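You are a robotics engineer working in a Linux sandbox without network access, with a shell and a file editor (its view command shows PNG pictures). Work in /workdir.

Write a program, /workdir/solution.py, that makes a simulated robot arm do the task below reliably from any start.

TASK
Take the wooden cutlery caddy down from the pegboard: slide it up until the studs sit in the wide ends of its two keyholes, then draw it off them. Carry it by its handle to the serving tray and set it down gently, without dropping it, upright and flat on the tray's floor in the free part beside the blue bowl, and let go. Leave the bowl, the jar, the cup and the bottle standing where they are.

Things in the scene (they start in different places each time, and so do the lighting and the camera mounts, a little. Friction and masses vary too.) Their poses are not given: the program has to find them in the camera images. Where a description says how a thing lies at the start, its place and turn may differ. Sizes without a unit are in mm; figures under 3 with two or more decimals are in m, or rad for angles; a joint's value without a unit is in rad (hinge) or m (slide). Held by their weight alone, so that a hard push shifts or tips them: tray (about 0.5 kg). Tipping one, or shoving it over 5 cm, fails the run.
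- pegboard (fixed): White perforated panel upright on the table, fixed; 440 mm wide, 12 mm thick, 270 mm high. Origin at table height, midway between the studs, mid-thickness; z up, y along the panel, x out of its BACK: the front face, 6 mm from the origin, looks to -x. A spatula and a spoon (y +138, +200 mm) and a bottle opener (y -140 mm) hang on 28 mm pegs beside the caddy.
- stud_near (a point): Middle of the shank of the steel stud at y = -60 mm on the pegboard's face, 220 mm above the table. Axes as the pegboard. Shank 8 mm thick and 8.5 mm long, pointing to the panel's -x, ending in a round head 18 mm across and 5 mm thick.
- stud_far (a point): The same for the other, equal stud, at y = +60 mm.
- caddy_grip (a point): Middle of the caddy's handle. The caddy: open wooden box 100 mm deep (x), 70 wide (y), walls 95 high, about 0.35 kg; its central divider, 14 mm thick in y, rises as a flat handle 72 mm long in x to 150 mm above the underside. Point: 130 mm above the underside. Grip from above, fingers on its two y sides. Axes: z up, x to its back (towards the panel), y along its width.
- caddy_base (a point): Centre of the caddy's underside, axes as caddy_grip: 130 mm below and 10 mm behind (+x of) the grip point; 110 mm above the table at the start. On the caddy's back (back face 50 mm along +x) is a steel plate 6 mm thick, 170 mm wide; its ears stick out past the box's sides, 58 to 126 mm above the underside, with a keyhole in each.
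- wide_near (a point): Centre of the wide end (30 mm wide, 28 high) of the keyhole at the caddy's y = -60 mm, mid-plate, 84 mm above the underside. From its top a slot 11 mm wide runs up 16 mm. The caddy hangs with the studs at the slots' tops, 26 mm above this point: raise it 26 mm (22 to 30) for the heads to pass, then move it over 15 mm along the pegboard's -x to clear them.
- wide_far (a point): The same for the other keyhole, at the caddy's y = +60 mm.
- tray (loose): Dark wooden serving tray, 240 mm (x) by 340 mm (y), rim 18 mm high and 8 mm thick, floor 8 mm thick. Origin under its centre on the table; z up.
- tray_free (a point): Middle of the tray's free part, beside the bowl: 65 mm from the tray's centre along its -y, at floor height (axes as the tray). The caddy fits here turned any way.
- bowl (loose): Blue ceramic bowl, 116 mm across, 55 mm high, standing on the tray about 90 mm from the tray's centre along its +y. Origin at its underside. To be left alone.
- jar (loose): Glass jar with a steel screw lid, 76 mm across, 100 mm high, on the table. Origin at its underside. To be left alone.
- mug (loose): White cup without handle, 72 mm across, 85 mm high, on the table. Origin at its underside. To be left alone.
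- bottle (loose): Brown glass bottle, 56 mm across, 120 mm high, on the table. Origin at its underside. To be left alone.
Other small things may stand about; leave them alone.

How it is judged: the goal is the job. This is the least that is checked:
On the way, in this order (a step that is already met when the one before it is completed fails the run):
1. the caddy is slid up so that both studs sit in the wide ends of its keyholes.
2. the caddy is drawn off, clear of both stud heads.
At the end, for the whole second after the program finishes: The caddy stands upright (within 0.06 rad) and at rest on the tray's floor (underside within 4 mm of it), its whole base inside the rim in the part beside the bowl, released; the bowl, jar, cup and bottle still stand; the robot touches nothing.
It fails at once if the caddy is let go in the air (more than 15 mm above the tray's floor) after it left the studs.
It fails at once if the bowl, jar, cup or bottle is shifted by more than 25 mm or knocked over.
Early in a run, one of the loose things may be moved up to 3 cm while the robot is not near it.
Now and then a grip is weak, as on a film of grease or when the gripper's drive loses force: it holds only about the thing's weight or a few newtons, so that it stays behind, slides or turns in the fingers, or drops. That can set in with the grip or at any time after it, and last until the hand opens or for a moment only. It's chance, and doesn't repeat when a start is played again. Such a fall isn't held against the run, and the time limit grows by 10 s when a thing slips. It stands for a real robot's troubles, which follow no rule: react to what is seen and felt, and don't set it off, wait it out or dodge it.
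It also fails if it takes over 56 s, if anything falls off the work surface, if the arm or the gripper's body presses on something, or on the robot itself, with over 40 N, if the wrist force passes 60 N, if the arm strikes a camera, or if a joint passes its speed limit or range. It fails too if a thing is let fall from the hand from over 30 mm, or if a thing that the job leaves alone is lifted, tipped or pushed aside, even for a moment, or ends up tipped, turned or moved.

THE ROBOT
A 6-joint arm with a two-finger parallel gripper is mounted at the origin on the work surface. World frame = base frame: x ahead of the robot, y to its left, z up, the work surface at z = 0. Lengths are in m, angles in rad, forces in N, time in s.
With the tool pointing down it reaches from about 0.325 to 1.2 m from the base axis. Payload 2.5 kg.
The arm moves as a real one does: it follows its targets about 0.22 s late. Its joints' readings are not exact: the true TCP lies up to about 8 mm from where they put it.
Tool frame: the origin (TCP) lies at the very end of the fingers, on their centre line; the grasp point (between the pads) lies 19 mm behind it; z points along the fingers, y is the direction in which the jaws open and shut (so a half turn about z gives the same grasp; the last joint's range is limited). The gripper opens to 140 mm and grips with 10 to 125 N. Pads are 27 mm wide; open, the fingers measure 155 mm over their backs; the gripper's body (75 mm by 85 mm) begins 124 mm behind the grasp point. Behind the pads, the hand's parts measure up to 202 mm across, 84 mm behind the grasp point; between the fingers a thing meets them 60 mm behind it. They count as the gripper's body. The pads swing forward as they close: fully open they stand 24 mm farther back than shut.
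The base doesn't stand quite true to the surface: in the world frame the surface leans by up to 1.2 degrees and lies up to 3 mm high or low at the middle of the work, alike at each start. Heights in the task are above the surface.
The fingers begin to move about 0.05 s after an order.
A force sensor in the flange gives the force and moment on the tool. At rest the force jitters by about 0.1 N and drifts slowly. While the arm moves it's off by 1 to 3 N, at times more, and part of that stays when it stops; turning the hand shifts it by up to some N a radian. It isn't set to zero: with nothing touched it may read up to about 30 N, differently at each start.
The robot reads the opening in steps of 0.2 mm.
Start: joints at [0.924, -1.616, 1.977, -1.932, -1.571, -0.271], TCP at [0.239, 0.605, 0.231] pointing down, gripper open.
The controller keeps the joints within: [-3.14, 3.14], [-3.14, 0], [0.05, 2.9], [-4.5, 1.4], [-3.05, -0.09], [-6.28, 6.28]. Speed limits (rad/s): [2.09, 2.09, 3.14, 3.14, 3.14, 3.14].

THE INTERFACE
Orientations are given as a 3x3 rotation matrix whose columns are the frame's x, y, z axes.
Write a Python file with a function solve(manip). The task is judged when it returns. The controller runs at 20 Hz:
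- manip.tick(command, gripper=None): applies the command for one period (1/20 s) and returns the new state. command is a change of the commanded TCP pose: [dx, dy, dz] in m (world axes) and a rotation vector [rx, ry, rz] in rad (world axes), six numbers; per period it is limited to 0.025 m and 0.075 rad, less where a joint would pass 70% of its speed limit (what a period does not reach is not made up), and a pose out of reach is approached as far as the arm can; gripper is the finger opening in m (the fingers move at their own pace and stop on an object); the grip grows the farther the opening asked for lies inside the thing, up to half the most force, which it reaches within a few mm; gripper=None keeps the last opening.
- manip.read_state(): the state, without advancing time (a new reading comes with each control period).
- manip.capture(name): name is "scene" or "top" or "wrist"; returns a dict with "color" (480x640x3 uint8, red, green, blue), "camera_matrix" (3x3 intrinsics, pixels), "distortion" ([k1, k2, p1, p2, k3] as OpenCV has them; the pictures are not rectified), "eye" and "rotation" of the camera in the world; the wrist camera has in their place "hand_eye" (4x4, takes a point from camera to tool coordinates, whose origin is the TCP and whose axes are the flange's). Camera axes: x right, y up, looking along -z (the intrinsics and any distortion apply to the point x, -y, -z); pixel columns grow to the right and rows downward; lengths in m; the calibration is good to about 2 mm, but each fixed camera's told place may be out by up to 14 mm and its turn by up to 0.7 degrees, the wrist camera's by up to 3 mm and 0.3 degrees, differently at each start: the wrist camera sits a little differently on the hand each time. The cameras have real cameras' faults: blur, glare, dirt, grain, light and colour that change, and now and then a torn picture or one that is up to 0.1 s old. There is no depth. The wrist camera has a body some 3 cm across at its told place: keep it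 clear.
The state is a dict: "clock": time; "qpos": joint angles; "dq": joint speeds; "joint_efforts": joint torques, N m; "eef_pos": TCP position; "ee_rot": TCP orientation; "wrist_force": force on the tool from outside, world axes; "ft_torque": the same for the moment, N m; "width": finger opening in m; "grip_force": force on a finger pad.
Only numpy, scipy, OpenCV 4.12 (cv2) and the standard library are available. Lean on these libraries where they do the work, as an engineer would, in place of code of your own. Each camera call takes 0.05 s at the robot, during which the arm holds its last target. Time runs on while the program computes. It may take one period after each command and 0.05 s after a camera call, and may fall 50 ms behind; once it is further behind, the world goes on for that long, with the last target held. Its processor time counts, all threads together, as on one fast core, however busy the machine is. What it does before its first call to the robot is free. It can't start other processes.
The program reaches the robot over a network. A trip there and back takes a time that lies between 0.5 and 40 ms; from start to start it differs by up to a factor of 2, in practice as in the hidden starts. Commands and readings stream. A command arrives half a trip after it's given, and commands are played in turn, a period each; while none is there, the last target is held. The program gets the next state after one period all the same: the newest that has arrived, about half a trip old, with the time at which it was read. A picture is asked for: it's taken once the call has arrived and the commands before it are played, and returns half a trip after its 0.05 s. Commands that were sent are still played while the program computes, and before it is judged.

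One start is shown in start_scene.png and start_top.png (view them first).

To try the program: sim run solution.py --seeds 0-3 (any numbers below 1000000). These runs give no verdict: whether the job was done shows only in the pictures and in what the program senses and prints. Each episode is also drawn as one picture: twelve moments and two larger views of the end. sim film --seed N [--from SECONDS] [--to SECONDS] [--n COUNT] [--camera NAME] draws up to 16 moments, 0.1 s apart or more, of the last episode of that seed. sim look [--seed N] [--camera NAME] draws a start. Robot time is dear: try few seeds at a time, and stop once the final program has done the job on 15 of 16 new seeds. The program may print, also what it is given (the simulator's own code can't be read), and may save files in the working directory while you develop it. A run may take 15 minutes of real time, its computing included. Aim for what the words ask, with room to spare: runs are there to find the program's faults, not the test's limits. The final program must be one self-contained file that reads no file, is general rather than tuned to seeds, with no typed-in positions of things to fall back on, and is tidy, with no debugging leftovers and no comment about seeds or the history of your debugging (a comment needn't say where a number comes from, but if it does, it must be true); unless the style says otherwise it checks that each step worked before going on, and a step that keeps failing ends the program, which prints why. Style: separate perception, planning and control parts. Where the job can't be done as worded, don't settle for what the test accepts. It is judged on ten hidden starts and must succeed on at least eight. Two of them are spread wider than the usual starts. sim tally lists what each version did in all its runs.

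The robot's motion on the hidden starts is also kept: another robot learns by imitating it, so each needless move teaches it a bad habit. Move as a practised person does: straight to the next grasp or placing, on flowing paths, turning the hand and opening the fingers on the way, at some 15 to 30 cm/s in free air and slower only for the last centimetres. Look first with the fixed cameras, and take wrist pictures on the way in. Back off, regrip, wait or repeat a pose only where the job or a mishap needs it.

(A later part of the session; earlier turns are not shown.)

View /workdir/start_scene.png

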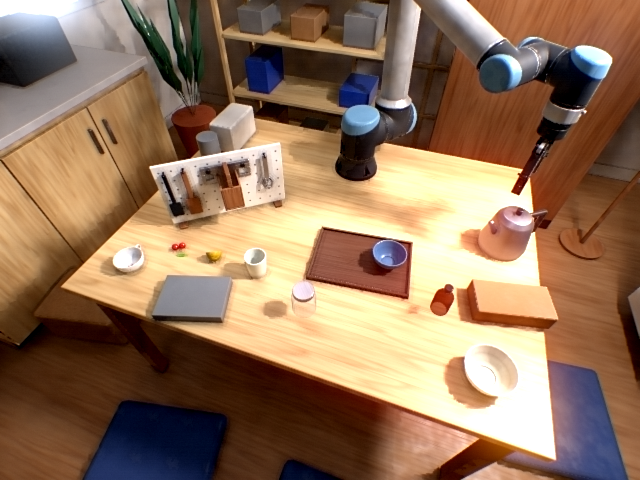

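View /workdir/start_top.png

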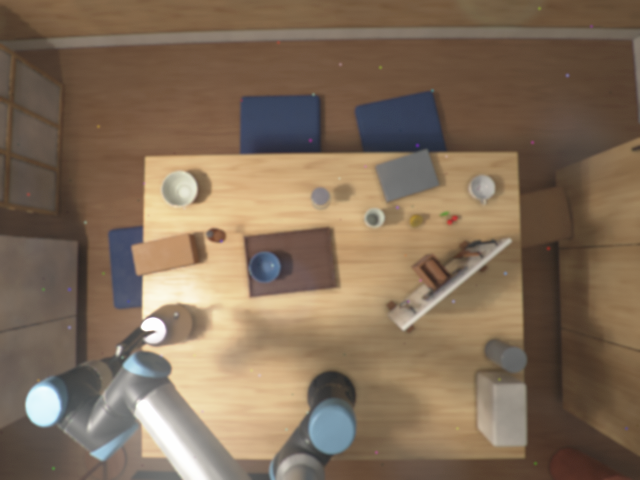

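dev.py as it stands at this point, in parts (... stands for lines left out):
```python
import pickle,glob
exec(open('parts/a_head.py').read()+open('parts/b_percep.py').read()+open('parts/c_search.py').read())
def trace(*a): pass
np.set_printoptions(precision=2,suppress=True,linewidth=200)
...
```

```bash
cd /workdir; python3 - <<'E'
s=open('parts/c_search.py').read()
a=s.index('def pegboard_contrasts');b=s.index('def tray_contrasts')
s=s[:a]+'''def pegboard_contrasts():
    """(tone, a, b): point a of the pegboard, in mm, has more of the tone than point b."""
    face = -6
    border = [((face, y, 256), (6, y, 300)) for y in np.linspace(-175, 205, 7)]
    border += [((face, y, 32), (face - 20, y, 0)) for y in (-130, -90, 90, 130)]
    for z in (32, 100, 180, 256):
        border += [((face, -186, z), (face, -228, z)), ((face, 224, z), (face, 258, z))]
    things = [((face, 95, z), (-20, y, z)) for y in (138, 200) for z in (60, 100)]
    for side in (-1, 1):
        for x in (-90, -62, -34):
            things += [((face, 105 * side, z), (x, 20 * side, 205)) for z in (100, 256)]
        things += [((face, 20 * side, 256), (-106, 20 * side, z)) for z in (130, 180)]
    return ([((-1.5, 0, 2), a, b) for a, b in border]
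            + [((-0.5, 0, 1.5), a, b) for a, b in things])


'''+s[b:]
s=s.replace("tray_score) > 0.55","tray_score) > 0.65").replace("fit.support > 0.42 and fit.count > 80","fit.support > 0.36 and fit.count > 80")
open('parts/c_search.py','w').write(s)
s=open('parts/e_control.py').read()
s=s.replace('''            while (not motion.done or arm.lag > 0.002) and arm.force[2] < 4:
                motion.step()
''','''            while not motion.done and arm.force[2] < 4 and arm.force @ out_of_panel < JAM_FORCE:
                motion.step()
            if motion.done:
                for _ in range(5):
                    if arm.force[2] < 4:
                        arm.step()
''')
a=s.index('    def rehang');b=s.index('    def carry(')
s=s[:a]+'''    def rehang(self):
        """Take the caddy back to the panel and lower it until it hangs on the studs."""
        arm, (inwards, _, upwards) = self.arm, self.scene.board[:3, :3].T
        arm.halt()
        depth, _, height = self.scene.off_hook(arm.target @ self.held)
        if height < 0.004:
            return
        back = shifted(arm.target, max(-depth, 0) * inwards)
        down = shifted(back, -height * upwards)
        motion = Motion(arm, Path(arm.target, [back[:3, 3]] * 2, down, speed=0.03))
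        for _ in range(round(motion.path.duration / PERIOD) + 6):
            if arm.force[2] > 2 * TOUCH_FORCE or -arm.force @ inwards > JAM_FORCE:
                break
            motion.step()
        arm.halt()

'''+s[b:]
s=s.replace('''        Job(manip).run()
''','''        print(Job(manip).run())
''').replace('''                self.let_go()
                return
''','''                self.let_go()
                return self.report()
''').replace('''            if self.recover():
                return
''','''            if self.recover():
                return self.report()
''').replace('''    def advance(self''','''    def report(self):
        T = inverse(self.scene.tray) @ self.scene.caddy
        return (f"The caddy stands on the tray at x {T[0, 3] / MM:.0f} mm, y {T[1, 3] / MM:.0f} mm, "
                f"leaning {tilt(T):.3f} rad.")

    def advance(self''')
open('parts/e_control.py','w').write(s)
E
cat > build.sh <<'E'
cd /workdir; cat parts/*.py | grep -v '^ *trace(' > solution.py; python3 -m py_compile solution.py; awk 'length>100{print FILENAME": "FNR": "length}' solution.py; wc -l solution.py
E
bash build.sh; sed -n 1,640p solution.py | head -c 29000
```

```bash
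cd /workdir; sleep 2; cat solution.py | tail -c +28900
```

```text
solution.py: 264: 101
solution.py: 451: 102
solution.py: 571: 103
solution.py: 887: 101
solution.py: 1001: 101
solution.py: 1037: 103
solution.py: 1162: 102
1199 solution.py
"""Take the cutlery caddy off the pegboard and stand it on the serving tray.

Perception  finds the things by fitting their outlines to the camera pictures.
Planning    turns the poses found into tool poses and paths.
Control     follows the paths, watches force and pictures, and runs the job.

Poses are 4x4 matrices; lengths are in m, except where a shape is listed in mm.
"""
import itertools
from collections import namedtuple

import cv2
import numpy as np
from scipy import ndimage
from scipy.interpolate import BSpline
from scipy.spatial.transform import Rotation

cv2.setNumThreads(1)

MM = 1e-3
DEG = np.pi / 180
UP = np.array([0.0, 0.0, 1.0])


class Failure(Exception):
    """The job cannot go on; the message says why."""


class Mishap(Exception):
    """A step went wrong in a way that another try may mend."""


def pose(position=(0, 0, 0), turn=(0, 0, 0)):
    """Pose from a position and a rotation vector."""
    T = np.eye(4)
    T[:3, :3] = cv2.Rodrigues(np.array(turn, float))[0]
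    T[:3, 3] = position
    return T


def inverse(T):
    return np.linalg.inv(T)


def apply(T, points):
    return np.asarray(points) @ T[:3, :3].T + T[:3, 3]


def rotvec(R):
    return Rotation.from_matrix(R[:3, :3]).as_rotvec()


def difference(A, B):
    """Shift and turn (six numbers, in A's axes) that take pose A to pose B."""
    D = inverse(A) @ B
    return np.r_[D[:3, 3], rotvec(D)]


def moved(T, change):
    return T @ pose(change[:3], change[3:])


def shifted(T, offset):
    """Pose T shifted by an offset in world axes."""
    return pose(offset) @ T


def tilt(T):
    return np.arccos(np.clip(T[2, 2], -1, 1))


def corners(low, high):
    return np.array(list(itertools.product(*zip(low, high))))


def unit(vector):
    return vector / (np.linalg.norm(vector) + 1e-9)


# ======================================================================================
# Perception
# ======================================================================================

# Tones: weights on red, green and blue by which a thing's inside exceeds its outside.
WHITE, DARK, BLUE, ANY = (0, 0.5, 0.5), (-0.4, -0.6, 0), (-0.1, 0.5, 0.4), (0, 0, 0)
DARK_WOOD = (-0.4, -1.0, 1.0)  # answers little to a shadow on the table
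INSET = 0.2 * MM  # an edge is not hidden by the box it lies on


class Shape:
    """Points along a thing's edges, and the boxes that can hide them. Built in mm."""

    def __init__(self):
        self.rows = np.zeros((0, 6, 3))  # point, tangent, inward, two face normals, tone
        self.boxes = []

    def edge(self, a, b, inward, tone, spacing, faces=((0, 0, 0), (0, 0, 0))):
        a, b = np.array(a, float), np.array(b, float)
        length = np.linalg.norm(b - a)
        count = max(1, round(length / spacing))
        rows = [[(a + (b - a) * (i + 0.5) / count) * MM, (b - a) / length, inward, *faces, tone]
                for i in range(count)]
        self.rows = np.concatenate([self.rows, rows])
        return self

    def box(self, low, high, tone, spacings, creases=False):
        """A solid box; without creases, only the edges of its silhouette count."""
        ends, axes = np.array([low, high], float), np.eye(3)
        self.boxes.append(ends * MM)
        for along, i, j in itertools.product(range(3), (0, 1), (0, 1)):
            u, v = (along + 1) % 3, (along + 2) % 3
            line = ends.copy()
            line[:, u], line[:, v] = ends[i, u], ends[j, v]
            faces = (axes[u] * (2 * i - 1), axes[v] * (2 * j - 1))
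            self.edge(*line, -sum(faces), tone, spacings[along], np.multiply(faces, not creases))
        return self

    def add(self, other, T):
        rows = other.rows.copy()
        rows[:, :5] = rows[:, :5] @ T[:3, :3].T
        rows[:, 0] += T[:3, 3]
        self.rows = np.concatenate([self.rows, rows])
        self.boxes += [apply(T, box) for box in other.boxes]
        return self

    def only(self, selection):
        """The same shape with only some of its edge points."""
        part = Shape().add(self, np.eye(4))
        part.rows = part.rows[selection]
        return part

    def visible(self, eye):
        """The rows that can be seen from a point given in the shape's frame."""
        ray = eye - self.rows[:, 0]
        facing = np.einsum("nkj,nj->nk", self.rows[:, 3:5], ray) > 0
        keep = (facing[:, 0] != facing[:, 1]) | ~self.rows[:, 3].any(axis=1)
        rows, ray = self.rows[keep], ray[keep] + 1e-9
        for low, high in self.boxes:
            t = np.stack([low + INSET - rows[:, 0], high - INSET - rows[:, 0]]) / ray
            clear = t.min(0).max(1).clip(0) > t.max(0).min(1)
            rows, ray = rows[clear], ray[clear]
        return rows


def caddy_shape():
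    shape = Shape().box((-50, -35, 0), (50, 35, 95), ANY, (5, 5, 14))
    shape.box((-46, -7.3, 8), (26, 7.3, 150), ANY, (6, 5, 5))
    # Creases across the front, which count where both their faces are seen.
    shape.edge((-50, -35, 95), (-50, 35, 95), (1, 0, -1), ANY, 6, ((-1, 0, 0), (0, 0, -1)))
    shape.edge((-45.5, -6, 149.5), (-45.5, 6, 149.5), (1, 0, -1), ANY, 3, ((-1, 0, 0), (0, 0, -1)))
    shape.box((44, -85, 58), (50, 85, 126), ANY, (12, 12, 14))
    for side in (-1, 1):  # the walls' tops are lighter than the inside
        shape.edge((-44, 11 * side, 95), (-44, 28 * side, 95), (1, 0, 0), DARK, 4)
        shape.edge((-42, 29 * side, 95), (20, 29 * side, 95), (0, -side, 0), DARK, 6)
    return shape


def loose_caddy_shape():
    """The caddy as seen from any side: with the box's creases, the rim and the keyholes."""
    shape = Shape().box((-50, -35, 0), (50, 35, 95), ANY, (7, 7, 7), creases=True)
    shape.box((-46, -7.3, 8), (26, 7.3, 150), ANY, (7, 7, 7))
    shape.box((44, -85, 58), (50, 85, 126), ANY, (6, 7, 7))
    for side in (-1, 1):
        shape.edge((-44, 8 * side, 95), (-44, 29 * side, 95), (1, 0, 0), DARK, 7)
        shape.edge((-44, 29 * side, 95), (44, 29 * side, 95), (0, -side, 0), DARK, 7)
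        for x in (44, 50):
            hole = [(x, y * side, z) for y, z in ((45, 98), (45, 70), (75, 70), (75, 98))]
            for a, b in zip(hole, hole[1:]):
                shape.edge(a, b, np.subtract((x, 60 * side, 84), a), ANY, 9)
    x, y, z = shape.rows[:, 0].T / MM
    return shape.only(~((x > 49) & (np.abs(y) < 35.1) & (57 < z) & (z < 96)))  # the back is flat


def bowl_shape():
    """The lip of the bowl, whose rounded edge shows a little inside its full radius."""
    shape = Shape()
    ring = [np.array([np.cos(a), np.sin(a), 0]) for a in np.linspace(0, 2 * np.pi, 73)]
    for a, b in zip(ring, ring[1:]):
        shape.edge(57.4 * a + 55 * UP, 57.4 * b + 55 * UP, -a - b, BLUE, 20)
    return shape


def pad_setback(width):
    """How far behind the TCP the fingertips are; they swing on links 100 mm long."""
    return 0.1 * (1 - np.sqrt(1 - (5 * width - 0.05) ** 2))


def pads_shape(width):
    """The tips of the two finger pads in the tool frame."""
    shape, y, z = Shape(), width / 2 / MM, -pad_setback(width) / MM - 2.5
    for side in (-1, 1):
        shape.edge((-12, side * y, z), (12, side * y, z), (0, side, 0), DARK, 2)
        shape.edge((13.5, side * (y + 1), z), (13.5, side * (y + 6), z), (-1, 0, 0), DARK, 1)
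    return shape


def finger_hulls(width):
    """Corner points of convex parts that cover the fingers, in the tool frame."""
    y, z = width / 2 / MM, -pad_setback(width) / MM
    pad = [(15, y - 1, z), (15, y + 9, z), (15, y - 1, z - 68), (15, y + 17, z - 60)]
    links = [(16, y - 1, z - 62), (15, y + 34, z - 66), (21, 6, -165), (15, 64, -160),
             (15, y + 36, z - 110)]
    return [np.array([(sx * x, sy * v, w) for x, v, w in part for sx in (-1, 1)]) * MM
            for part in (pad, links) for sy in (-1, 1)]


# The caddy's base in the pegboard's frame: it leans forward as far as the stud heads let it.
HANGING = pose((-0.0562, 0, 0.109), (0, -1.1 * DEG, 0))
CADDY = caddy_shape()
CADDY_TOP = CADDY.only(CADDY.rows[:, 0, 2] > 0.094)
LOOSE_CADDY = loose_caddy_shape()
CADDY_CORNERS = np.vstack([corners(*box) for box in CADDY.boxes])
PANEL = Shape().box((-6, -205.5, 10), (6, 235.5, 270), WHITE, (6, 7, 12))
HUNG_PANEL = Shape().add(PANEL, np.eye(4)).add(CADDY, HANGING)
SPARSE_PANEL = HUNG_PANEL.only(slice(None, None, 2))
TRAY = Shape().box((-120, -170, 0), (120, 170, 18), DARK_WOOD, (8, 8, 18))
BOWL = bowl_shape()


class View:
    """One picture and the camera that took it (x right, y down, z ahead)."""

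    def __init__(self, shot, camera):
        self.matrix, self.distortion = shot["camera_matrix"], shot["distortion"]
        self.camera = camera @ np.diag([1.0, -1, -1, 1])
        self.image = cv2.GaussianBlur(shot["color"].astype(np.float32), (0, 0), 1.0)
        self.hidden = np.ones(self.image.shape[:2], np.uint8)
        self.hidden[4:-4, 4:-4] = 0
        self.size = np.array(self.hidden.shape[::-1])

    def project(self, points):
        local = apply(inverse(self.camera), points)
        xy = local[..., :2] / np.maximum(local[..., 2:], 0.02)
        r2 = np.minimum((xy * xy).sum(-1, keepdims=True), 2.0)
        k1, k2, _, _, k3 = self.distortion
        xy = xy * (1 + r2 * (k1 + r2 * (k2 + r2 * k3)))
        return xy * np.diag(self.matrix)[:2] + self.matrix[:2, 2]

    def shift_to(self, point, pixels):
        """The level shift that moves a point by the given pixels in the picture."""
        spots = self.project(point + 0.01 * np.array([(0, 0, 0), (1, 0, 0), (0, 1, 0)]))
        return np.r_[np.linalg.solve((spots[1:] - spots[0]).T / 0.01, pixels), 0]

    def hide(self, points):
        hull = cv2.convexHull(self.project(points).clip(-5000, 5000).astype(np.int32))
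        cv2.fillConvexPoly(self.hidden, hull, 1)

    def hide_shape(self, shape, T):
        for low, high in shape.boxes:
            self.hide(apply(T, corners(low - 3 * MM, high + 3 * MM)))

    def sample(self, layer, pixels, method=cv2.INTER_LINEAR):
        return cv2.remap(layer, pixels.astype(np.float32), None, method,
                         borderMode=cv2.BORDER_REPLICATE)


class Outline:
    """The visible edge points of a shape at a pose, drawn into a view."""

    def __init__(self, view, shape, T):
        rows = shape.visible(apply(inverse(T), view.camera[:3, 3]))
        # Each point, and a hair's breadth along its edge, inwards, and along x, y and z.
        hair = 1e-4
        nudges = np.concatenate([0 * rows[:, :1], rows[:, 1:3], np.eye(3) + 0 * rows[:, :1]], axis=1)
        pixels = view.project(apply(T, rows[:, :1] + hair * nudges))
        column, row = np.rint(pixels[:, 0]).astype(int).clip(0, view.size - 1).T
        shown = view.hidden[row, column] == 0
        rows, pixels = rows[shown], pixels[shown]
        flow = (pixels[:, 1:] - pixels[:, :1]) / hair
        self.pixels, self.tones, self.count = pixels[:, 0], rows[:, 5], len(rows)
        self.along = flow[:, 0] / (np.linalg.norm(flow[:, 0], axis=1, keepdims=True) + 1e-9)
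        self.normal = self.along[:, ::-1] * (1, -1)
        self.normal *= np.sign((self.normal * flow[:, 1]).sum(1, keepdims=True))
        slide = np.einsum("nkc,nc->nk", flow[:, 2:], self.normal)
        self.jacobian = np.hstack([slide, np.cross(rows[:, 0], slide)])


class EdgeScan(Outline):
    """The strength of the picture's edges along an outline's normals."""

    def __init__(self, view, shape, T, reach):
        super().__init__(view, shape, T)
        self.reach, normal, along, tone = reach, self.normal, self.along, self.tones
        if not self.count:
            return
        line = self.pixels[:, None] + np.arange(-reach - 1, reach + 2)[:, None] * normal[:, None]
        colour = sum(view.sample(view.image, line + k * along[:, None]) for k in (-2, 0, 2)) / 3
        level = cv2.blur(colour, (15, 1))[:, 1:-1] + 25
        step = (colour[:, 2:] - colour[:, :-2]) / level
        signed = np.einsum("nkc,nc->nk", step, tone).clip(0)
        self.strength = np.where(tone.any(1)[:, None], signed, np.sqrt((step * step).mean(2)))
        self.strength *= view.sample(view.hidden, line[:, 1:-1], cv2.INTER_NEAREST) == 0

    def cells(self, changes):
        """Where each change of pose puts each outline point: in pixels, and as a flat index."""
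        offsets = np.float32(changes).reshape(-1, 6) @ np.float32(self.jacobian).T
        offsets = offsets.reshape(*changes.shape[:-1], -1)
        columns = (offsets + self.reach + 0.5).clip(0, 2 * self.reach).astype(int)
        return offsets, columns + np.arange(self.count) * (2 * self.reach + 1)

    def promising(self, changes, number):
        """Of a grid of changes of pose, the distinct ones that lay the outline on most edges."""
        score = cv2.blur((self.strength / (self.strength + 0.1)).astype(np.float32), (5, 1))
        score[:, [0, -1]] = 0
        total = score.take(self.cells(changes)[1]).mean(-1)
        total -= 0.3 * np.linalg.norm(changes[..., :3], axis=-1)
        neighbours = ndimage.generate_binary_structure(total.ndim, 1)
        peaks = total >= ndimage.maximum_filter(total, footprint=neighbours)
        return changes[peaks][np.argsort(-total[peaks])[:number]]

    def nearest_edges(self, window):
        """For every place on every normal: the offset of the edge near it, and the trust in it."""
        s = np.pad(np.float32(self.strength), ((0, 0), (8, 8)))
        left, right = np.roll(s, 1, axis=1), np.roll(s, -1, axis=1)
        peak = s * ((s >= left) & (s > right))
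        fine = (0.5 * (right - left) / np.maximum(2 * s - left - right, 1e-6)).clip(-0.5, 0.5)
        near = np.lib.stride_tricks.sliding_window_view(peak, 17, axis=1)
        choice = (near * np.float32(np.exp(-0.5 * (np.arange(-8, 9) / window) ** 2))).argmax(2)
        choice += np.arange(choice.shape[1])
        peak, fine = (np.take_along_axis(a, choice, axis=1) for a in (peak, fine))
        return choice - 8 - self.reach + fine, peak ** 2 / (peak ** 2 + 0.06 ** 2)

    def refine(self, changes, prior, drift, window):
        """Robust least squares from each of several starts; the best result and its support."""
        J, (edges, trusts) = self.jacobian, self.nearest_edges(window)
        products = (J[:, :, None] * J[:, None]).reshape(-1, 36)
        for width in window * np.array([1.5, 1.2, 0.9, 0.7, 0.6, 0.6]):
            offsets, cells = self.cells(changes)
            found = edges.take(cells)
            weight = 0.5 * trusts.take(cells) / (1 + ((found - offsets) / width) ** 2) ** 2
            changes = np.linalg.solve((weight @ products).reshape(-1, 6, 6) + prior,
                                      ((weight * found) @ J - prior @ drift)[..., None])[..., 0]
        offsets, cells = self.cells(changes)
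        support = (trusts.take(cells) / (1 + ((edges.take(cells) - offsets) / 1.3) ** 4)).mean(1)
        best = (support - 0.005 * (changes + drift) ** 2 @ np.diag(prior)).argmax()
        return changes[best], float(support[best])


Fit = namedtuple("Fit", "pose support count")


def grid(spans, steps, pivot=(0, 0, 0)):
    """All changes of pose within the spans, at about the given steps, turning about a pivot."""
    axes = [np.linspace(-a, a, 2 * round(a / b) + 1) for a, b in zip(spans, steps)]
    changes = np.stack(np.meshgrid(*axes), axis=-1).squeeze()
    changes[..., :3] += np.cross(pivot, changes[..., 3:])
    return changes


def fit_shape(view, shape, guess, sigma, *searches):
    """Pose near the guess at which the shape's outline lies on the picture's edges.

    sigma is the doubt in each of the guess's six coordinates. Each search is a grid of
    changes to start from, and a reach in pixels. Support is the share of the outline
    that found an edge, count the number of its points in view.
    """
    T, prior = guess, np.diag(np.maximum(sigma, 1e-6) ** -2.0)
    stay = (np.zeros((1, 6)), 10)
    stages = [(search, 3.0) for search in searches or [stay]] + [(stay, 2.0)]
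    for (changes, reach), window in stages:
        scan = EdgeScan(view, shape, T, reach)
        if scan.count < 12:
            return Fit(guess, 0.0, 0)
        starts = np.vstack([scan.promising(changes, 60), np.zeros(6)])
        change, support = scan.refine(starts, prior, difference(guess, T), window)
        T = moved(T, change)
    return Fit(T, support, scan.count)


def pegboard_contrasts():
    """(tone, a, b): point a of the pegboard, in mm, has more of the tone than point b."""
    face = -6
    border = [((face, y, 256), (6, y, 300)) for y in np.linspace(-175, 205, 7)]
    border += [((face, y, 32), (face - 20, y, 0)) for y in (-130, -90, 90, 130)]
    for z in (32, 100, 180, 256):
        border += [((face, -186, z), (face, -228, z)), ((face, 224, z), (face, 258, z))]
    things = [((face, 95, z), (-20, y, z)) for y in (138, 200) for z in (60, 100)]
    for side in (-1, 1):
        for x in (-90, -62, -34):
            things += [((face, 105 * side, z), (x, 20 * side, 205)) for z in (100, 256)]
        things += [((face, 20 * side, 256), (-106, 20 * side, z)) for z in (130, 180)]
    return ([((-1.5, 0, 2), a, b) for a, b in border]
            + [((-0.5, 0, 1.5), a, b) for a, b in things])


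def tray_contrasts():
    pairs = []
    for side in (-1, 1):
        pairs += [((102 * side, y, 8), (140 * side, y, 8)) for y in np.linspace(-145, 145, 6)]
        pairs += [((x, 152 * side, 8), (x, 190 * side, 8)) for x in np.linspace(-95, 95, 5)]
    bowl = [((-1, 0, 1), (x, y, 50), (x, -y, 8)) for x in (-20, 20) for y in (70, 110)]
    return [((-1, 0, 0), a, b) for a, b in pairs] + bowl


class TableSearch:
    """Tries every place and turn on the table in reach for a thing with given contrasts."""

    STEP, BORDER = 0.0125, 26
    XS, YS = np.arange(0.1, 1.05, STEP), np.arange(-0.85, 0.85, STEP)
    YAWS = np.arange(0, 360, 5) * DEG

    def __init__(self, views):
        self.views = views
        self.logs = [cv2.log(cv2.GaussianBlur(v.image, (0, 0), 1.2) + 12) for v in views]
        xs, ys = (a[0] + self.STEP * np.arange(-self.BORDER, len(a) + self.BORDER)
                  for a in (self.XS, self.YS))
        self.floor = np.stack(np.meshgrid(xs, ys, [0.0], indexing="ij"), axis=-1)[:, :, 0]

    def scores(self, view, log, contrasts):
        layers = {}

        def windows(tone, point):
            if (tone, point[2]) not in layers:
                plan = view.sample(log, view.project(self.floor + point[2] * MM * UP))
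                layers[tone, point[2]] = plan @ np.float32(tone) * 4
            cells = complex(*point[:2]) * MM / self.STEP * np.exp(1j * self.YAWS)
            starts = np.rint([cells.real, cells.imag]).astype(int).T + self.BORDER
            layer = layers[tone, point[2]]
            return [layer[i:i + len(self.XS), j:j + len(self.YS)] for i, j in starts]

        total = np.zeros((len(self.YAWS), len(self.XS), len(self.YS)), np.float32)
        for tone, a, b in contrasts:
            for score, more, less in zip(total, windows(tone, a), windows(tone, b)):
                score += (more - less).clip(-1, 1)
        return total / len(contrasts)

    def find(self, contrasts):
        """Best pose and its score (at most 1); the cameras may disagree by two cells."""
        total = 0
        for view, log in zip(self.views, self.logs):
            scores = self.scores(view, log, contrasts)
            total += np.stack([cv2.dilate(s, np.ones((3, 3))) for s in scores]) + 0.2 * scores
        k, i, j = np.unravel_index(total.argmax(), total.shape)
        found = pose((self.XS[i], self.YS[j], 0), self.YAWS[k] * UP)
        return found, total[k, i, j] / (1.2 * len(self.views))


def doubt(x, y, z, roll, pitch, yaw):
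    """Six coordinates given in mm and degrees."""
    return np.array([x * MM, y * MM, z * MM, roll * DEG, pitch * DEG, yaw * DEG])


def median_pose(poses):
    return moved(poses[-1], np.median([difference(poses[-1], T) for T in poses], axis=0))


FLOOR = 0.008  # height of the tray's floor
CENTRE = np.array([0.005, 0, 0.06])  # the caddy's middle
# Directions of the caddy that can point up at rest: standing; on an ear, a side, back or front.
STANDING = [(0, 0, 1)]
TIPPED = [(0, 0.76, 0.65), (0, -0.76, 0.65), (0.47, 0.88, 0), (0.47, -0.88, 0), (-1, 0, 0), (1, 0, 0)]
HANDLE = pose((0, 0, 0.130))  # the point on the handle about which a loose caddy swings
WIDE_SEARCH = grid(doubt(55, 55, 0, 0, 0, 9), doubt(5, 5, 1, 1, 1, 2.2)), 70
ALONG_SEARCH = grid(doubt(12, 45, 24, 0, 0, 0), doubt(3, 2.5, 8, 1, 1, 1)), 80
NEAR_SEARCH = grid(doubt(12, 12, 16, 0, 1, 0), doubt(3, 3, 8, 1, 1, 1)), 32
BOWL_SEARCH = grid(doubt(54, 54, 0, 0, 0, 0), doubt(3, 3, 1, 1, 1, 1)), 80
PADS_SEARCH = grid(doubt(6, 6, 0, 0, 0, 0), doubt(1, 1, 1, 1, 1, 1)), 16
SLIP_SEARCH = grid(doubt(12, 0, 30, 0, 6, 0), doubt(2, 1, 5, 1, 2, 1), HANDLE[:3, 3]), 45
TURN_SEARCH = grid(doubt(4, 4, 4, 7, 7, 7), doubt(4, 4, 4, 3.5, 3.5, 3.5), CENTRE), 24
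SHIFT_SEARCH = grid(doubt(24, 24, 24, 0, 0, 0), doubt(4, 4, 4, 1, 1, 1)), 40
TUMBLE_SEARCHES = TURN_SEARCH, SHIFT_SEARCH, TURN_SEARCH



def see_in_hand(view, tool, held):
    """The caddy's pose in the tool frame, or None; it can only slide or swing in the jaws."""
    sigma = doubt(10, 1.5, 10, 0.3, 4, 0.3)
    best = fit_shape(view, CADDY_TOP, tool @ held, sigma)
    score = best.support + 0.06  # a slip has to show clearly
    for swing in np.array([0, 12, -12, 24, -24]) * DEG:
        guess = tool @ held @ HANDLE @ pose(turn=(0, swing, 0)) @ inverse(HANDLE)
        fit = fit_shape(view, CADDY_TOP, guess, sigma, SLIP_SEARCH)
        if fit.count > 35 and fit.support > score:
            best, score = fit, fit.support
        if best.support > 0.6:
            break
    if best.support < 0.5:
        return None
    fine = fit_shape(view, CADDY, best.pose, sigma).pose
    return inverse(tool) @ fine


def turning(a, b):
    """The least rotation that takes direction a to direction b."""
    axis = np.cross(a, b)
    return pose(turn=unit(axis) * np.arctan2(np.linalg.norm(axis), np.dot(a, b)))


def resting_poses(dropped, ups):
    """Poses the caddy may have come to rest in, with one of the given directions of its own up."""
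    heading = np.arctan2(dropped[1, 0], dropped[0, 0])
    leans = [(0, 0, 0), (0.24, 0, 0), (-0.24, 0, 0), (0, 0.24, 0), (0, -0.24, 0)]
    for up, lean, yaw in itertools.product(ups, leans, np.arange(-48, 49, 12) * DEG):
        T = pose(turn=(heading + yaw) * UP) @ pose(turn=lean) @ turning(up, UP)
        middle, lowest = apply(T, CENTRE), apply(T, CADDY_CORNERS)[:, 2].min()
        for offset in corners((-0.05, -0.05), (0.05, 0.05)):
            yield shifted(T, (*(dropped[:2, 3] + offset - middle[:2]), FLOOR / 2 - lowest))


def edge_maps(view):
    """Half-size pictures of how strong an edge lies near each pixel, for 8 edge normals."""
    level = cv2.blur(view.image, (15, 15)) + 25
    dx, dy = (cv2.Sobel(view.image, -1, i, 1 - i, scale=0.25) / level for i in (1, 0))
    xx, xy, yy = (cv2.blur((a * b).mean(2), (3, 3)) for a, b in ((dx, dx), (dx, dy), (dy, dy)))
    maps = []
    for angle in np.arange(8) * np.pi / 4:
        r = np.sqrt(((xx - yy) * np.cos(angle) + 2 * xy * np.sin(angle) - 0.6 * (xx + yy)).clip(0))
        r = (r * r / (r * r + 0.04 ** 2) * (view.hidden == 0)).astype(np.float32)
        maps.append(cv2.GaussianBlur(cv2.dilate(r, np.ones((5, 5))), (0, 0), 2)[::2, ::2])
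    return np.array(maps)


def find_fallen(view, dropped):
    """Search a picture for the caddy, which left the hand at a known pose."""
    span, sparse, best = 30, LOOSE_CADDY.only(slice(None, None, 2)), Fit(None, 0.0, 0)
    windows = np.lib.stride_tricks.sliding_window_view(
        np.pad(edge_maps(view), ((0, 0), (span, span), (span, span))),
        (2 * span + 1, 2 * span + 1), axis=(1, 2))
    for ups in (STANDING, TIPPED):
        candidates = []
        for T in resting_poses(dropped, ups):
            outline = Outline(view, sparse, T)
            if outline.count > 35:
                bins = np.rint(np.arctan2(*outline.normal.T[::-1]) * 8 / np.pi).astype(int) % 8
                column, row = (outline.pixels / 2).astype(int).T
                scores = windows[bins, row, column].mean(0)
                pixels = 2 * (np.array(np.unravel_index(scores.argmax(), scores.shape)) - span)
                candidates.append((scores.max(), T, pixels[::-1]))
        for _, T, pixels in sorted(candidates, key=lambda c: -c[0])[:12]:
            T = shifted(T, view.shift_to(apply(T, CENTRE), pixels))
            fit = fit_shape(view, LOOSE_CADDY, T, doubt(15, 15, 15, 10, 10, 10),
                            *TUMBLE_SEARCHES)
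            # Edges that fall together in the picture count once.
            patches = np.unique(Outline(view, LOOSE_CADDY, fit.pose).pixels // 9, axis=0)
            score = fit.support * np.sqrt(len(patches) / 100)
            resting = -0.012 < apply(fit.pose, CADDY_CORNERS)[:, 2].min() < 0.03
            if resting and fit.count > 80 and score > best.support:
                best = fit._replace(support=score)
        if best.support > 0.6:
            break
    return best.pose if best.support > 0.46 else None


def agreeing(fits, latest):
    """The latest pose, after those of the earlier ones that agree with it."""
    return [T for T in fits if np.all(np.abs(difference(T @ HANDLE, latest @ HANDLE))
                                      < doubt(6, 4, 12, 1.5, 1.5, 1.5))] + [latest]


class Scene:
    """What is known of the things' poses, kept up to date from pictures."""

    def __init__(self):
        self.board = self.tray = self.caddy = self.bowl = None
        self.board_fits, self.tray_fits, self.caddy_fits, self.bowl_fits = [], [], [], []

    def survey(self, views):
        """Find the pegboard and the tray roughly, in the fixed cameras' pictures."""
        search = TableSearch(views)
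        self.board, board_score = search.find(pegboard_contrasts())
        self.tray, tray_score = search.find(tray_contrasts())
        self.caddy = self.board @ HANGING
        return min(board_score, tray_score) > 0.65

    def see_board(self, view):
        """Follow the pegboard from its last pose, unless a fresh search explains more."""
        sigma = doubt(30, 30, 10, 1.5, 1.5, 5)
        level = pose((*self.board[:2, 3], 0), rotvec(self.board) * UP)
        guesses = [self.board] if self.board_fits else []
        if len(self.board_fits) < 3:
            guesses.append(fit_shape(view, SPARSE_PANEL, level, sigma, WIDE_SEARCH, ALONG_SEARCH).pose)
        fit = max((fit_shape(view, HUNG_PANEL, guess, sigma, NEAR_SEARCH) for guess in guesses),
                  key=lambda fit: fit.support)
        if fit.support > 0.36 and fit.count > 80:
            self.board_fits = agreeing(self.board_fits, fit.pose)
            self.board = median_pose(self.board_fits[-3:])
            self.caddy = self.board @ HANGING
        return len(self.board_fits) > 1

    def see_caddy(self, view):
        """Follow the caddy from where it is expected; False if it is not there."""
        sigma = doubt(12, 12, 12, 5, 5, 5)
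        near = fit_shape(view, LOOSE_CADDY, self.caddy, sigma)
        far = fit_shape(view, LOOSE_CADDY, self.caddy, sigma, *TUMBLE_SEARCHES[1:])
        fit = far if far.support > near.support + 0.05 else near
        seen = fit.support > 0.4 and fit.count > 50
        if seen:
            self.caddy_fits = agreeing(self.caddy_fits, fit.pose)
            self.caddy = median_pose(self.caddy_fits[-3:])
        return seen

    def sure_of_caddy(self, view):
        return self.see_caddy(view) and len(self.caddy_fits) > 1

    def see_hanging_caddy(self, view):
        """Whether the caddy is still on the studs; if so, its pose is brought up to date."""
        elsewhere = self.caddy
        self.expect_caddy(self.board @ HANGING)
        if not (self.see_caddy(view) and self.caddy_hangs()):
            self.expect_caddy(elsewhere)
            return False
        if np.all(np.abs(self.off_hook(self.caddy)) < (0.004, 0.003, 0.007)):
            self.caddy = self.board @ HANGING
        return True

    def see_tray(self, view):
        """Follow the tray. Its height comes from the bowl's lip, which no shadow blurs."""
        guess = self.tray.copy()
        guess[:3, :3] = self.level_axes(self.tray[:3, 0])
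        bowl = guess @ pose((0, 0.09, FLOOR)) if self.bowl is None else self.bowl
        lip = fit_shape(view, BOWL, bowl, doubt(30, 30, 15, 0, 0, 0), BOWL_SEARCH, BOWL_SEARCH)
        if lip.support > 0.75 and lip.count > 19:
            self.bowl_fits.append(lip.pose)
            self.bowl = median_pose(self.bowl_fits[-3:])
            guess = guess @ pose((0, 0, apply(inverse(guess), self.bowl[:3, 3])[2] - FLOOR))
        fit = fit_shape(view, TRAY, guess, doubt(30, 30, 0, 0, 0, 5), WIDE_SEARCH)
        if fit.support > 0.4 and fit.count > 55:
            self.tray_fits.append(fit.pose)
        self.tray = guess
        if self.tray_fits:
            change = difference(guess, median_pose(self.tray_fits[-5:]))
            self.tray = moved(guess, change * (1, 1, 0, 0, 0, 1))

    def floor_is_known(self
```

```text
-5:]))
            self.tray = moved(guess, change * (1, 1, 0, 0, 0, 1))

    def floor_is_known(self):
        heights = np.sort([T[2, 3] for T in self.bowl_fits[-3:]])
        return bool(np.any(np.diff(heights) < 0.005))

    def expect_caddy(self, T):
        self.caddy, self.caddy_fits = T, []

    def level_axes(self, ahead):
        """Axes with z square to the table and x near `ahead`.

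        The pegboard's lean is partly the table's and partly the arm's own error: half is used.
        """
        up = unit(self.board[:3, 2] + UP)
        side = unit(np.cross(up, ahead))
        return np.column_stack([np.cross(side, up), side, up])

    def off_hook(self, caddy):
        """How far a caddy pose lies from the hanging one at the studs, in the pegboard's axes."""
        studs = (0.047, 0, 0.110)
        return apply(inverse(self.board) @ caddy, studs) - apply(HANGING, studs)

    def caddy_hangs(self):
        return np.all(np.abs(self.off_hook(self.caddy)) < (0.016, 0.016, 0.035))

    def caddy_is_placed(self):
        T = inverse(self.tray) @ self.caddy
        x, y, z = apply(T, corners((-0.05, -0.035, 0), (0.05, 0.035, 0))).T
        return (tilt(T) < 0.06 and abs(z.mean() - FLOOR) < 0.012 and np.abs(x).max() < 0.105
                and -0.155 < y.min() and y.max() < 0.02)


# ======================================================================================
# Planning
# ======================================================================================

# The tool in the frame of the caddy's base: on the handle, near the centre of mass,
# with the wrist camera on the side away from the plate.
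GRIP = pose((0.0, 0, 0.111), (0, np.pi, 0))
# A grasp: tool pose on the caddy, the caddy's turn on the tray, whether slips can be seen.
Grasp = namedtuple("Grasp", "grip turn watched")
LIFT = 0.026  # from hanging to the studs in the middle of the wide ends
CARRY_HEIGHT = 0.155  # of the caddy's underside: well above the bottle
FREE_SPEED = 0.28
TOUCH_SPEED = 0.009
ACCELERATION = 0.7


class Path:
    """A smooth, timed tool path from start to goal, pulled towards the points between."""

    def __init__(self, start, between, goal, speed=FREE_SPEED, turn=(0.0, 0.8), end_speed=0.0,
                 braking=ACCELERATION, slow_start=0.0):
        self.start, self.goal, self.turn = start, goal, turn
        points = np.array([start[:3, 3], *between, goal[:3, 3]])
        degree = min(2, len(points) - 1)
        knots = np.r_[[0] * degree, np.linspace(0, 1, len(points) - degree + 1), [1] * degree]
        self.points = BSpline(knots, points, degree)(np.linspace(0, 1, 200))
        steps = np.diff(self.points, axis=0)
        lengths = np.linalg.norm(steps, axis=1) + 1e-9
        self.arc = np.r_[0, np.cumsum(lengths)]
        bend = np.linalg.norm(np.diff(steps / lengths[:, None], axis=0), axis=1) / lengths[1:]
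        limit = np.r_[0, np.minimum(speed ** 2, ACCELERATION / (bend + 1e-9)), end_speed ** 2]
        limit = np.where(self.arc < slow_start, np.minimum(limit, 0.045 ** 2), limit)
        gain, loss = 2 * ACCELERATION * self.arc, 2 * braking * self.arc
        limit = np.minimum.accumulate(limit - gain) + gain
        limit = np.minimum.accumulate((limit + loss)[::-1])[::-1] - loss
        speeds = np.sqrt(limit.clip(0))
        self.times = np.r_[0, np.cumsum(2 * lengths / (speeds[1:] + speeds[:-1] + 1e-9))]
        self.rotation = rotvec(goal @ inverse(start))
        self.times *= max(1, np.linalg.norm(self.rotation) / (0.55 * np.ptp(turn) * self.times[-1]))
        self.duration = self.times[-1]

    def remaining(self, t):
        return self.arc[-1] - np.interp(t, self.times, self.arc)

    def at(self, t):
        u = np.interp(t / self.duration, self.turn, (0, 1))
        T = pose(turn=self.rotation * u * u * (3 - 2 * u)) @ self.start
        T[:3, 3] = [np.interp(t, self.times, axis) for axis in self.points.T]
        return T


def reach_path(start, grasp):
    """Up, round the robot's base, and down onto the handle of the hanging caddy."""
    a, b, front = start[:3, 3], grasp[:3, 3], grasp[:3, 0]
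    over = b + 0.16 * UP + 0.02 * front
    middle = 0.5 * (a + over)
    middle[:2] *= max(1, 0.47 / np.linalg.norm(middle[:2]))
    middle[2] = over[2] - 0.03
    return Path(start, [middle, over, b + 0.04 * UP], grasp, turn=(0, 0.6), braking=0.14)


def lift_path(start, scene, height):
    """Up the slots, leaning a little outwards so as to rub on neither panel nor heads."""
    direction = scene.board[:3, :3] @ (-0.012, 0, 1)
    return Path(start, [], shifted(start, height * direction), speed=0.06)


def standing_pose(scene, turn):
    """Where the caddy is to stand: midway between rim and bowl.

    With no turn its plate is at the end away from the bowl.
    """
    bowl_y = 0.09 if scene.bowl is None else (inverse(scene.tray) @ scene.bowl)[1, 3]
    y = np.clip((bowl_y - 0.058 - 0.162) / 2, -0.085, -0.065)
    T = pose(apply(scene.tray, (0, y, FLOOR)))
    T[:3, :3] = scene.level_axes(-scene.tray[:3, 1])
    return T @ pose(turn=turn * UP)


def landing_pose(scene, grasp, held):
    """The tool pose from which the floor is felt for; higher if the heights are less sure."""
    margin = 0.004 if scene.floor_is_known() and grasp.watched else 0.011
    return shifted(standing_pose(scene, grasp.turn) @ inverse(held), margin * UP)


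def lattice(low, high, step=0.02):
    axes = [np.linspace(a, b, int((b - a) / step) + 2) for a, b in zip(low, high)]
    return np.stack(np.meshgrid(*axes), axis=-1).reshape(-1, 3)


# Points that fill the fingers, the gripper's body with the wrist, and the camera; and the caddy.
HAND_POINTS = np.vstack([lattice((-0.015, -0.055, -0.06), (0.015, 0.055, 0)),
                         lattice((-0.02, -0.085, -0.15), (0.02, 0.085, -0.06)),
                         lattice((-0.045, -0.045, -0.40), (0.045, 0.045, -0.15), 0.03),
                         lattice((0.055, 0.0, -0.245), (0.10, 0.045, -0.20))])
CADDY_POINTS = np.vstack([lattice(*box) for box in CADDY.boxes])


def brushes(path, points, scene):
    """How many of the tool's points come close to the pegboard, summed along a path."""
    total = 0
    for t in np.linspace(0, path.duration, 30):
        x, y, z = apply(inverse(scene.board) @ path.at(t), points).T
        depth = np.where(np.abs(y) < 0.11, 0.026, 0.055)  # the studs; the utensils on their pegs
        total += np.sum((-depth < x) & (x < 0.016) & (-0.22 < y) & (y < 0.25) & (z < 0.28))
    return total


def in_reach(tool, steepest):
    """Whether the wrist is within the arm's range, and the hand leans no more than given."""
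    wrist = apply(tool, (0, 0, -0.37))
    return 0.27 < np.linalg.norm(wrist[:2]) < 1.1 and -tool[2, 2] > np.cos(steepest)


def carry_path(start, scene, grasp, held):
    """Off the studs or up from the table, across above everything, and straight down."""
    goal, out = landing_pose(scene, grasp, held), -scene.board[:3, 0]
    a, hung = start[:3, 3], scene.caddy_hangs()
    hang = GRIP[2, 3] if grasp.watched else np.linalg.norm(apply(held, CADDY_CORNERS), axis=1).max()
    over = np.r_[goal[:2, 3], scene.board[2, 3] + CARRY_HEIGHT + hang]
    paths = []
    for distance in (0.09, 0.14, 0.2) if hung else (0.0, 0.07, 0.14):
        clear = np.r_[(a + distance * out)[:2], over[2]]
        first = a + 0.03 * out if hung else a + 0.05 * UP + 0.4 * distance * out
        paths.append(Path(start, [first, clear, over, over - 0.07 * UP], goal, turn=(0.25, 0.68),
                          end_speed=TOUCH_SPEED, braking=0.25, slow_start=0.012 if hung else 0.004))
    points = np.vstack([HAND_POINTS, apply(held, CADDY_POINTS)])
    counts = np.array([brushes(path, points, scene) for path in paths])
    return paths[np.argmax(counts <= 1.1 * counts.min())]


def lookout_path(start, point):
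    """To a pose above the pegboard's height from which the wrist camera sees round a point."""
    side = unit(start[:3, 1] * (1, 1, 0))
    ahead = np.cross(side, -UP)
    goal = pose((*(point - 0.01 * ahead)[:2], 0.31))
    goal[:3, :3] = np.column_stack([ahead, side, -UP])
    return Path(start, [np.r_[start[:2, 3], 0.31]], goal, turn=(0.2, 1.0))


def spare_grasps():
    """Tool poses on a fallen caddy, each with a cost: on the handle, or else on an ear."""
    pads = pose((0, 0, -0.019), (0, np.pi, 0))
    for flip in (0, np.pi):
        for pitch in np.array([0, 22, -22, 45, -45]) * DEG:
            on_handle = pose((-0.01, 0, 0.132), (0, pitch, 0)) @ pose(turn=flip * UP) @ pads
            yield on_handle, 0.3 + abs(pitch) + 0.1 * flip
        for side, lean in itertools.product((-1, 1), np.array([34, 46, 58, 70]) * DEG):
            on_ear = pose((0.047, 0.072 * side, 0.112), (-side * lean, 0, 0))
            yield on_ear @ pose(turn=(flip + np.pi / 2) * UP) @ pads, 3 + 0.7 * lean


def plan_regrasp(start, scene):
    """The best grasp on the caddy as it now lies, and the path to it."""
    options = [(GRIP, 0.0)] + ([] if scene.caddy_hangs() else list(spare_grasps()))
    ranked = []
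    for (grip, cost), turn in itertools.product(options, (0, np.pi / 2, -np.pi / 2)):
        tool, end = scene.caddy @ grip, standing_pose(scene, turn) @ grip
        if in_reach(tool, 55 * DEG) and in_reach(end, 73 * DEG):
            swing = sum(np.linalg.norm(difference(tool, T)[3:]) for T in (start, end))
            cost += np.arccos(-tool[2, 2]) + 0.2 * swing + 0.3 * abs(turn)
            ranked.append((cost, Grasp(grip, turn, grip is GRIP)))
    for _, grasp in sorted(ranked, key=lambda option: option[0]):
        tool = scene.caddy @ grasp.grip
        back = min(0.12, 0.7 * np.linalg.norm(tool[:3, 3] - start[:3, 3]))
        between = apply(tool, [(0, 0, -back), (0, 0, -0.3 * back)])
        path = Path(start, between, tool, turn=(0, 0.6), braking=0.08)
        if not brushes(path, HAND_POINTS, scene):
            return grasp, path
    raise Failure("the caddy lies where the hand cannot get hold of it")


# ======================================================================================
# Control
# ======================================================================================

PERIOD = 0.05
PICTURE_HOLD = 0.07  # how long the arm's target stands still for a picture
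FIRM_GRIP = 45.0  # pad force, N; a sound grip gives about 60
JAM_FORCE = 14.0
TOUCH_FORCE = 2.0  # less than the caddy weighs
FULL, WIDE, READY, SHUT = 0.14, 0.09, 0.035, 0.0  # finger openings
TRIES = 5


class Arm:
    """The robot: sends targets, keeps recent readings, takes pictures."""

    def __init__(self, manip):
        self.manip, self.history = manip, []
        self.record(manip.read_state())
        self.target = self.tool
        self.force_zero = self.state["wrist_force"]
        self.hand_eye = None

    def record(self, state):
        self.state, self.clock, self.width = state, state["clock"], state["width"]
        self.tool = pose(state["eef_pos"])
        self.tool[:3, :3] = state["ee_rot"]
        self.history = self.history[-19:] + [(self.clock, self.tool, state["wrist_force"])]

    def step(self, target=None, opening=None):
        target = self.target if target is None else target
        shift, turn = target[:3, 3] - self.target[:3, 3], rotvec(target @ inverse(self.target))
        scale = 1 / max(1, np.linalg.norm(shift) / 0.0249, np.linalg.norm(turn) / 0.0749)
        position = self.target[:3, 3] + scale * shift
        self.target = pose(turn=scale * turn) @ self.target
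        self.target[:3, 3] = position
        self.record(self.manip.tick(scale * np.r_[shift, turn], opening))

    def halt(self):
        """Stop where the tool is, instead of where its target has run ahead to."""
        stop = self.tool
        while np.linalg.norm(self.target[:3, 3] - stop[:3, 3]) > 1e-4:
            self.step(stop)

    def open(self, opening):
        for _ in range(12):
            self.step(opening=opening)
            if self.width > 0.024:
                break
        self.history = self.history[-1:]  # forces felt through the grip are no guide any more

    def tare(self, count=4):
        self.force_zero = np.median([force for _, _, force in self.history[-count:]], axis=0)

    @property
    def force(self):
        return self.state["wrist_force"] - self.force_zero

    @property
    def bump(self):
        """Size of the force's departure from the last second's, which ignores the sensor's drift."""
        usual = np.median([force for _, _, force in self.history], axis=0)
        return np.linalg.norm(self.state["wrist_force"] - usual)

    @property
    def holding(self):
        return 0.002 < self.width < 0.018

    @property
    def firm(self):
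        return self.holding and self.state["grip_force"] > FIRM_GRIP

    @property
    def lag(self):
        return np.linalg.norm(self.target[:3, 3] - self.tool[:3, 3])

    def fixed_views(self):
        views = []
        for name in ("scene", "top"):
            shot = self.manip.capture(name)
            camera = pose(shot["eye"])
            camera[:3, :3] = shot["rotation"]
            views.append(View(shot, camera))
        return views

    def calibrate(self):
        """Correct the wrist camera's told place by where it sees the finger pads."""
        shot = self.manip.capture("wrist")
        fit = fit_shape(View(shot, shot["hand_eye"]), pads_shape(self.width), np.eye(4),
                        doubt(4, 4, 3, 0, 0, 0.1), PADS_SEARCH)
        self.hand_eye = (inverse(fit.pose) if fit.support > 0.6 else np.eye(4)) @ shot["hand_eye"]

    def wrist_view(self):
        """A wrist picture with the fingers masked, and the tool's pose when it was taken."""
        shot = self.manip.capture("wrist")
        self.record(self.manip.read_state())
        (t0, before, _), (t1, after, _) = self.history[-2:]
        tool = moved(after, difference(after, before) * min(1, 0.06 / max(t1 - t0, 1e-3)))
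        view = View(shot, tool @ self.hand_eye)
        for part in finger_hulls(self.width):
            view.hide(apply(tool, part))
        return view, tool


class Motion:
    """Plays a path on the arm; the goal may be changed on the way."""

    def __init__(self, arm, path):
        self.arm, self.path, self.time = arm, path, 0.0
        self.goal, self.blend = path.goal, np.zeros((2, 6))

    @property
    def remaining(self):
        return self.path.remaining(self.time)

    @property
    def done(self):
        return self.time >= self.path.duration

    @property
    def correction(self):
        return np.r_[self.goal[:3, 3] - self.path.goal[:3, 3],
                     rotvec(self.goal @ inverse(self.path.goal))]

    @property
    def on_goal(self):
        return np.all(np.abs(self.correction - self.blend[1]) < doubt(0.5, 0.5, 0.5, 0.3, 0.3, 0.3))

    def step(self, opening=None, span=PERIOD):
        self.time += span
        self.blend[0] += 0.4 * (self.correction - self.blend[0])
        self.blend[1] += 0.4 * (self.blend[0] - self.blend[1])
        T = self.path.at(self.time)
        target = pose(turn=self.blend[1, 3:]) @ T
        target[:3, 3] = T[:3, 3] + self.blend[1, :3]
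        self.arm.step(target, opening)

    def glance(self):
        """A wrist picture on the move; the steps either side make up for its pause."""
        self.step(span=PERIOD + PICTURE_HOLD / 2)
        picture = self.arm.wrist_view()
        self.step(span=PERIOD + PICTURE_HOLD / 2)
        return picture


class Job:
    """The steps of the task. Each checks its outcome and raises Mishap if it went wrong."""

    def __init__(self, manip):
        self.arm, self.scene = Arm(manip), Scene()
        self.grasp = Grasp(GRIP, 0.0, True)
        self.held = None  # the caddy's pose in the tool frame

    def run(self):
        self.survey()
        path = reach_path(self.arm.target, self.scene.caddy @ GRIP)
        self.approach(path, self.scene.see_board)
        for _ in range(TRIES):
            try:
                self.grip()
                if self.scene.caddy_hangs():
                    self.unhook()
                self.carry()
                self.set_down()
                self.let_go()
                return self.report()
            except Mishap as mishap:
                print(f"At {self.arm.clock:.1f} s {mishap}.")
            if self.recover():
                return self.report()
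        raise Failure(f"the caddy is not on the tray after {TRIES} tries")

    def report(self):
        T = inverse(self.scene.tray) @ self.scene.caddy
        return (f"The caddy stands on the tray at x {T[0, 3] / MM:.0f} mm, y {T[1, 3] / MM:.0f} mm, "
                f"leaning {tilt(T):.3f} rad.")

    def advance(self, motion, opening=None):
        motion.step(opening)
        if self.arm.bump > JAM_FORCE:
            self.arm.halt()
            raise Failure("the hand ran into something")

    def finish(self, motion, opening=None, within=0.003):
        """Play a motion to its end, and wait for the arm to catch up."""
        while not motion.done:
            self.advance(motion, opening)
        for _ in range(20):
            if self.arm.lag < within and motion.on_goal:
                break
            self.advance(motion, opening)

    def survey(self):
        views = self.arm.fixed_views()
        self.arm.calibrate()
        for _ in range(TRIES):
            if self.scene.survey(views):
                return
            views = self.arm.fixed_views()
        raise Failure("the fixed cameras do not show the pegboard and the tray")

    def approach(self, path, look):
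        """Follow a path onto the caddy, steering by wrist pictures; look tells if it is sure."""
        motion = Motion(self.arm, path)
        for distance in (0.18, 0.13, 0.085, 0.05, 0.022):
            if distance > motion.remaining + 0.03:
                continue
            while motion.remaining > distance:
                self.advance(motion, WIDE)
            sure = look(motion.glance()[0])
            if distance < 0.06 and not (sure or any(look(self.arm.wrist_view()[0]) for _ in range(6))):
                raise Failure("the wrist camera does not show the caddy clearly")
            motion.goal = self.scene.caddy @ self.grasp.grip
        self.finish(motion, READY, within=0.0025)

    def grip(self):
        arm = self.arm
        arm.tare()
        for _ in range(12):
            arm.step(opening=SHUT)
            if arm.state["grip_force"] > 5:
                break
        view, tool = arm.wrist_view()
        if not arm.firm:
            raise Mishap("the grip is not firm")
        self.held = inverse(tool) @ self.scene.caddy
        seen = see_in_hand(view, tool, self.held) if self.grasp.watched else None
        if seen is not None:
            self.held = seen

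    def slipped(self, view, tool):
        """Whether the picture shows that the caddy moved in the fingers; keeps track of it."""
        seen = see_in_hand(view, tool, self.held) if self.grasp.watched else None
        if seen is None:
            return False
        change = difference(self.held @ HANDLE, seen @ HANDLE)
        if np.linalg.norm(change[:3]) < 0.0025 and abs(change[4]) < 2 * DEG:
            return False
        self.held = seen
        return True

    def unhook(self):
        """Raise the caddy until the studs are in the wide ends of the keyholes."""
        arm, scene = self.arm, self.scene
        motion = Motion(arm, lift_path(arm.target, scene, LIFT - scene.off_hook(scene.caddy)[2]))
        while not motion.done and arm.firm and np.linalg.norm(arm.force) < 2 * JAM_FORCE:
            motion.step()
        if not motion.done:
            arm.halt()
        if self.slipped(*arm.wrist_view()) or not motion.done or not arm.firm:
            self.rehang()
            raise Mishap("the caddy did not come up with the hand")

    def rehang(self):
        """Take the caddy back to the panel and lower it until it hangs on the studs."""
        arm, (inwards, _, upwards) = self.arm, self.scene.board[:3, :3].T
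        arm.halt()
        depth, _, height = self.scene.off_hook(arm.target @ self.held)
        if height < 0.004:
            return
        back = shifted(arm.target, max(-depth, 0) * inwards)
        down = shifted(back, -height * upwards)
        motion = Motion(arm, Path(arm.target, [back[:3, 3]] * 2, down, speed=0.03))
        for _ in range(round(motion.path.duration / PERIOD) + 6):
            if arm.force[2] > 2 * TOUCH_FORCE or -arm.force @ inwards > JAM_FORCE:
                break
            motion.step()
        arm.halt()

    def carry(self):
        """Take the caddy to just above the tray's floor, watching both on the way."""
        arm, scene = self.arm, self.scene
        motion = Motion(arm, carry_path(arm.target, scene, self.grasp, self.held))
        last_picture = arm.clock
        while not motion.done:
            if arm.clock - last_picture > (0.35 if arm.firm else 0.15):
                last_picture = arm.clock
                self.watch(motion)
            else:
                motion.step()
            if arm.state["grip_force"] > 5:
                scene.expect_caddy(arm.tool @ self.held)
            if not arm.holding:
                raise Mishap("the caddy slipped out of the fingers")
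            jammed, drawn = arm.bump > JAM_FORCE, -scene.off_hook(scene.caddy)[0]
            if scene.caddy_hangs() and (jammed or (not arm.firm and drawn < 0.003)):
                self.rehang()
                raise Mishap("the caddy did not come off the studs")
            if jammed:
                arm.halt()
                if motion.remaining > 0.02:
                    raise Failure("the caddy ran into something")
                return
        while not motion.on_goal:
            motion.step()

    def watch(self, motion):
        arm, scene = self.arm, self.scene
        view, tool = motion.glance()
        if arm.holding:
            self.slipped(view, tool)
            if motion.remaining > 0.025:
                view.hide_shape(CADDY, tool @ self.held)
                scene.see_tray(view)
            motion.goal = landing_pose(scene, self.grasp, self.held)

    def set_down(self):
        """Lower the caddy slowly until the floor carries it."""
        arm, scene = self.arm, self.scene
        arm.tare(18)
        lowest = arm.target[2, 3] - 0.035
        while arm.target[2, 3] > lowest:
            arm.step(shifted(arm.target, -TOUCH_SPEED * PERIOD * UP))
            if arm.force[2] > TOUCH_FORCE:
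                arm.step(shifted(arm.target, (arm.tool[2, 3] - arm.target[2, 3]) * UP))
                view, tool = arm.wrist_view()
                if arm.force[2] > TOUCH_FORCE:  # still borne when at rest
                    self.slipped(view, tool)
                    scene.expect_caddy(tool @ self.held)
                    return
            if not arm.holding:
                raise Mishap("the caddy slipped out of the fingers")
        raise Failure("the tray's floor was not felt where it was seen")

    def let_go(self):
        arm, scene = self.arm, self.scene
        arm.open(0.06)
        away = Motion(arm, Path(arm.target, [], arm.target @ pose((0, 0, -0.07))))
        self.finish(away, within=0.008)
        if not any(scene.see_caddy(arm.wrist_view()[0]) for _ in range(3)):
            raise Mishap("the caddy is not where it was put")
        if not scene.caddy_is_placed():
            raise Mishap("the caddy does not stand flat in the tray's free part")

    def recover(self):
        """Find the caddy and bring the open fingers to it. True if it already stands as it should."""
        arm, scene = self.arm, self.scene
        arm.halt()
        arm.open(READY)
        if scene.caddy_hangs() and scene.see_hanging_caddy(arm.wrist_view()[0]):
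            self.finish(Motion(arm, Path(arm.target, [], scene.caddy @ GRIP)), within=0.002)
            return False
        self.find_caddy()
        if scene.caddy_is_placed():
            return True
        self.grasp, path = plan_regrasp(arm.target, scene)
        self.approach(path, scene.see_hanging_caddy if scene.caddy_hangs() else scene.sure_of_caddy)
        return False

    def find_caddy(self):
        """Look from above where the caddy was lost, then a little to each side."""
        arm, scene = self.arm, self.scene
        lost = scene.caddy
        for aside in ((0, 0, 0), (-0.09, 0, 0), (0, 0.1, 0), (0, -0.1, 0)):
            spot = lost @ pose(aside)
            self.finish(Motion(arm, lookout_path(arm.target, spot[:3, 3])), FULL, within=0.002)
            view = arm.wrist_view()[0]
            if scene.see_hanging_caddy(view):
                return
            fallen = find_fallen(view, spot)
            if fallen is not None:
                scene.expect_caddy(fallen)
                view.hide_shape(CADDY, fallen)
                scene.see_tray(view)
                return
        raise Failure("the fallen caddy cannot be found")


def solve(manip):
    try:
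        print(Job(manip).run())
    except Failure as failure:
        print(f"Stopped: {failure}.")
```

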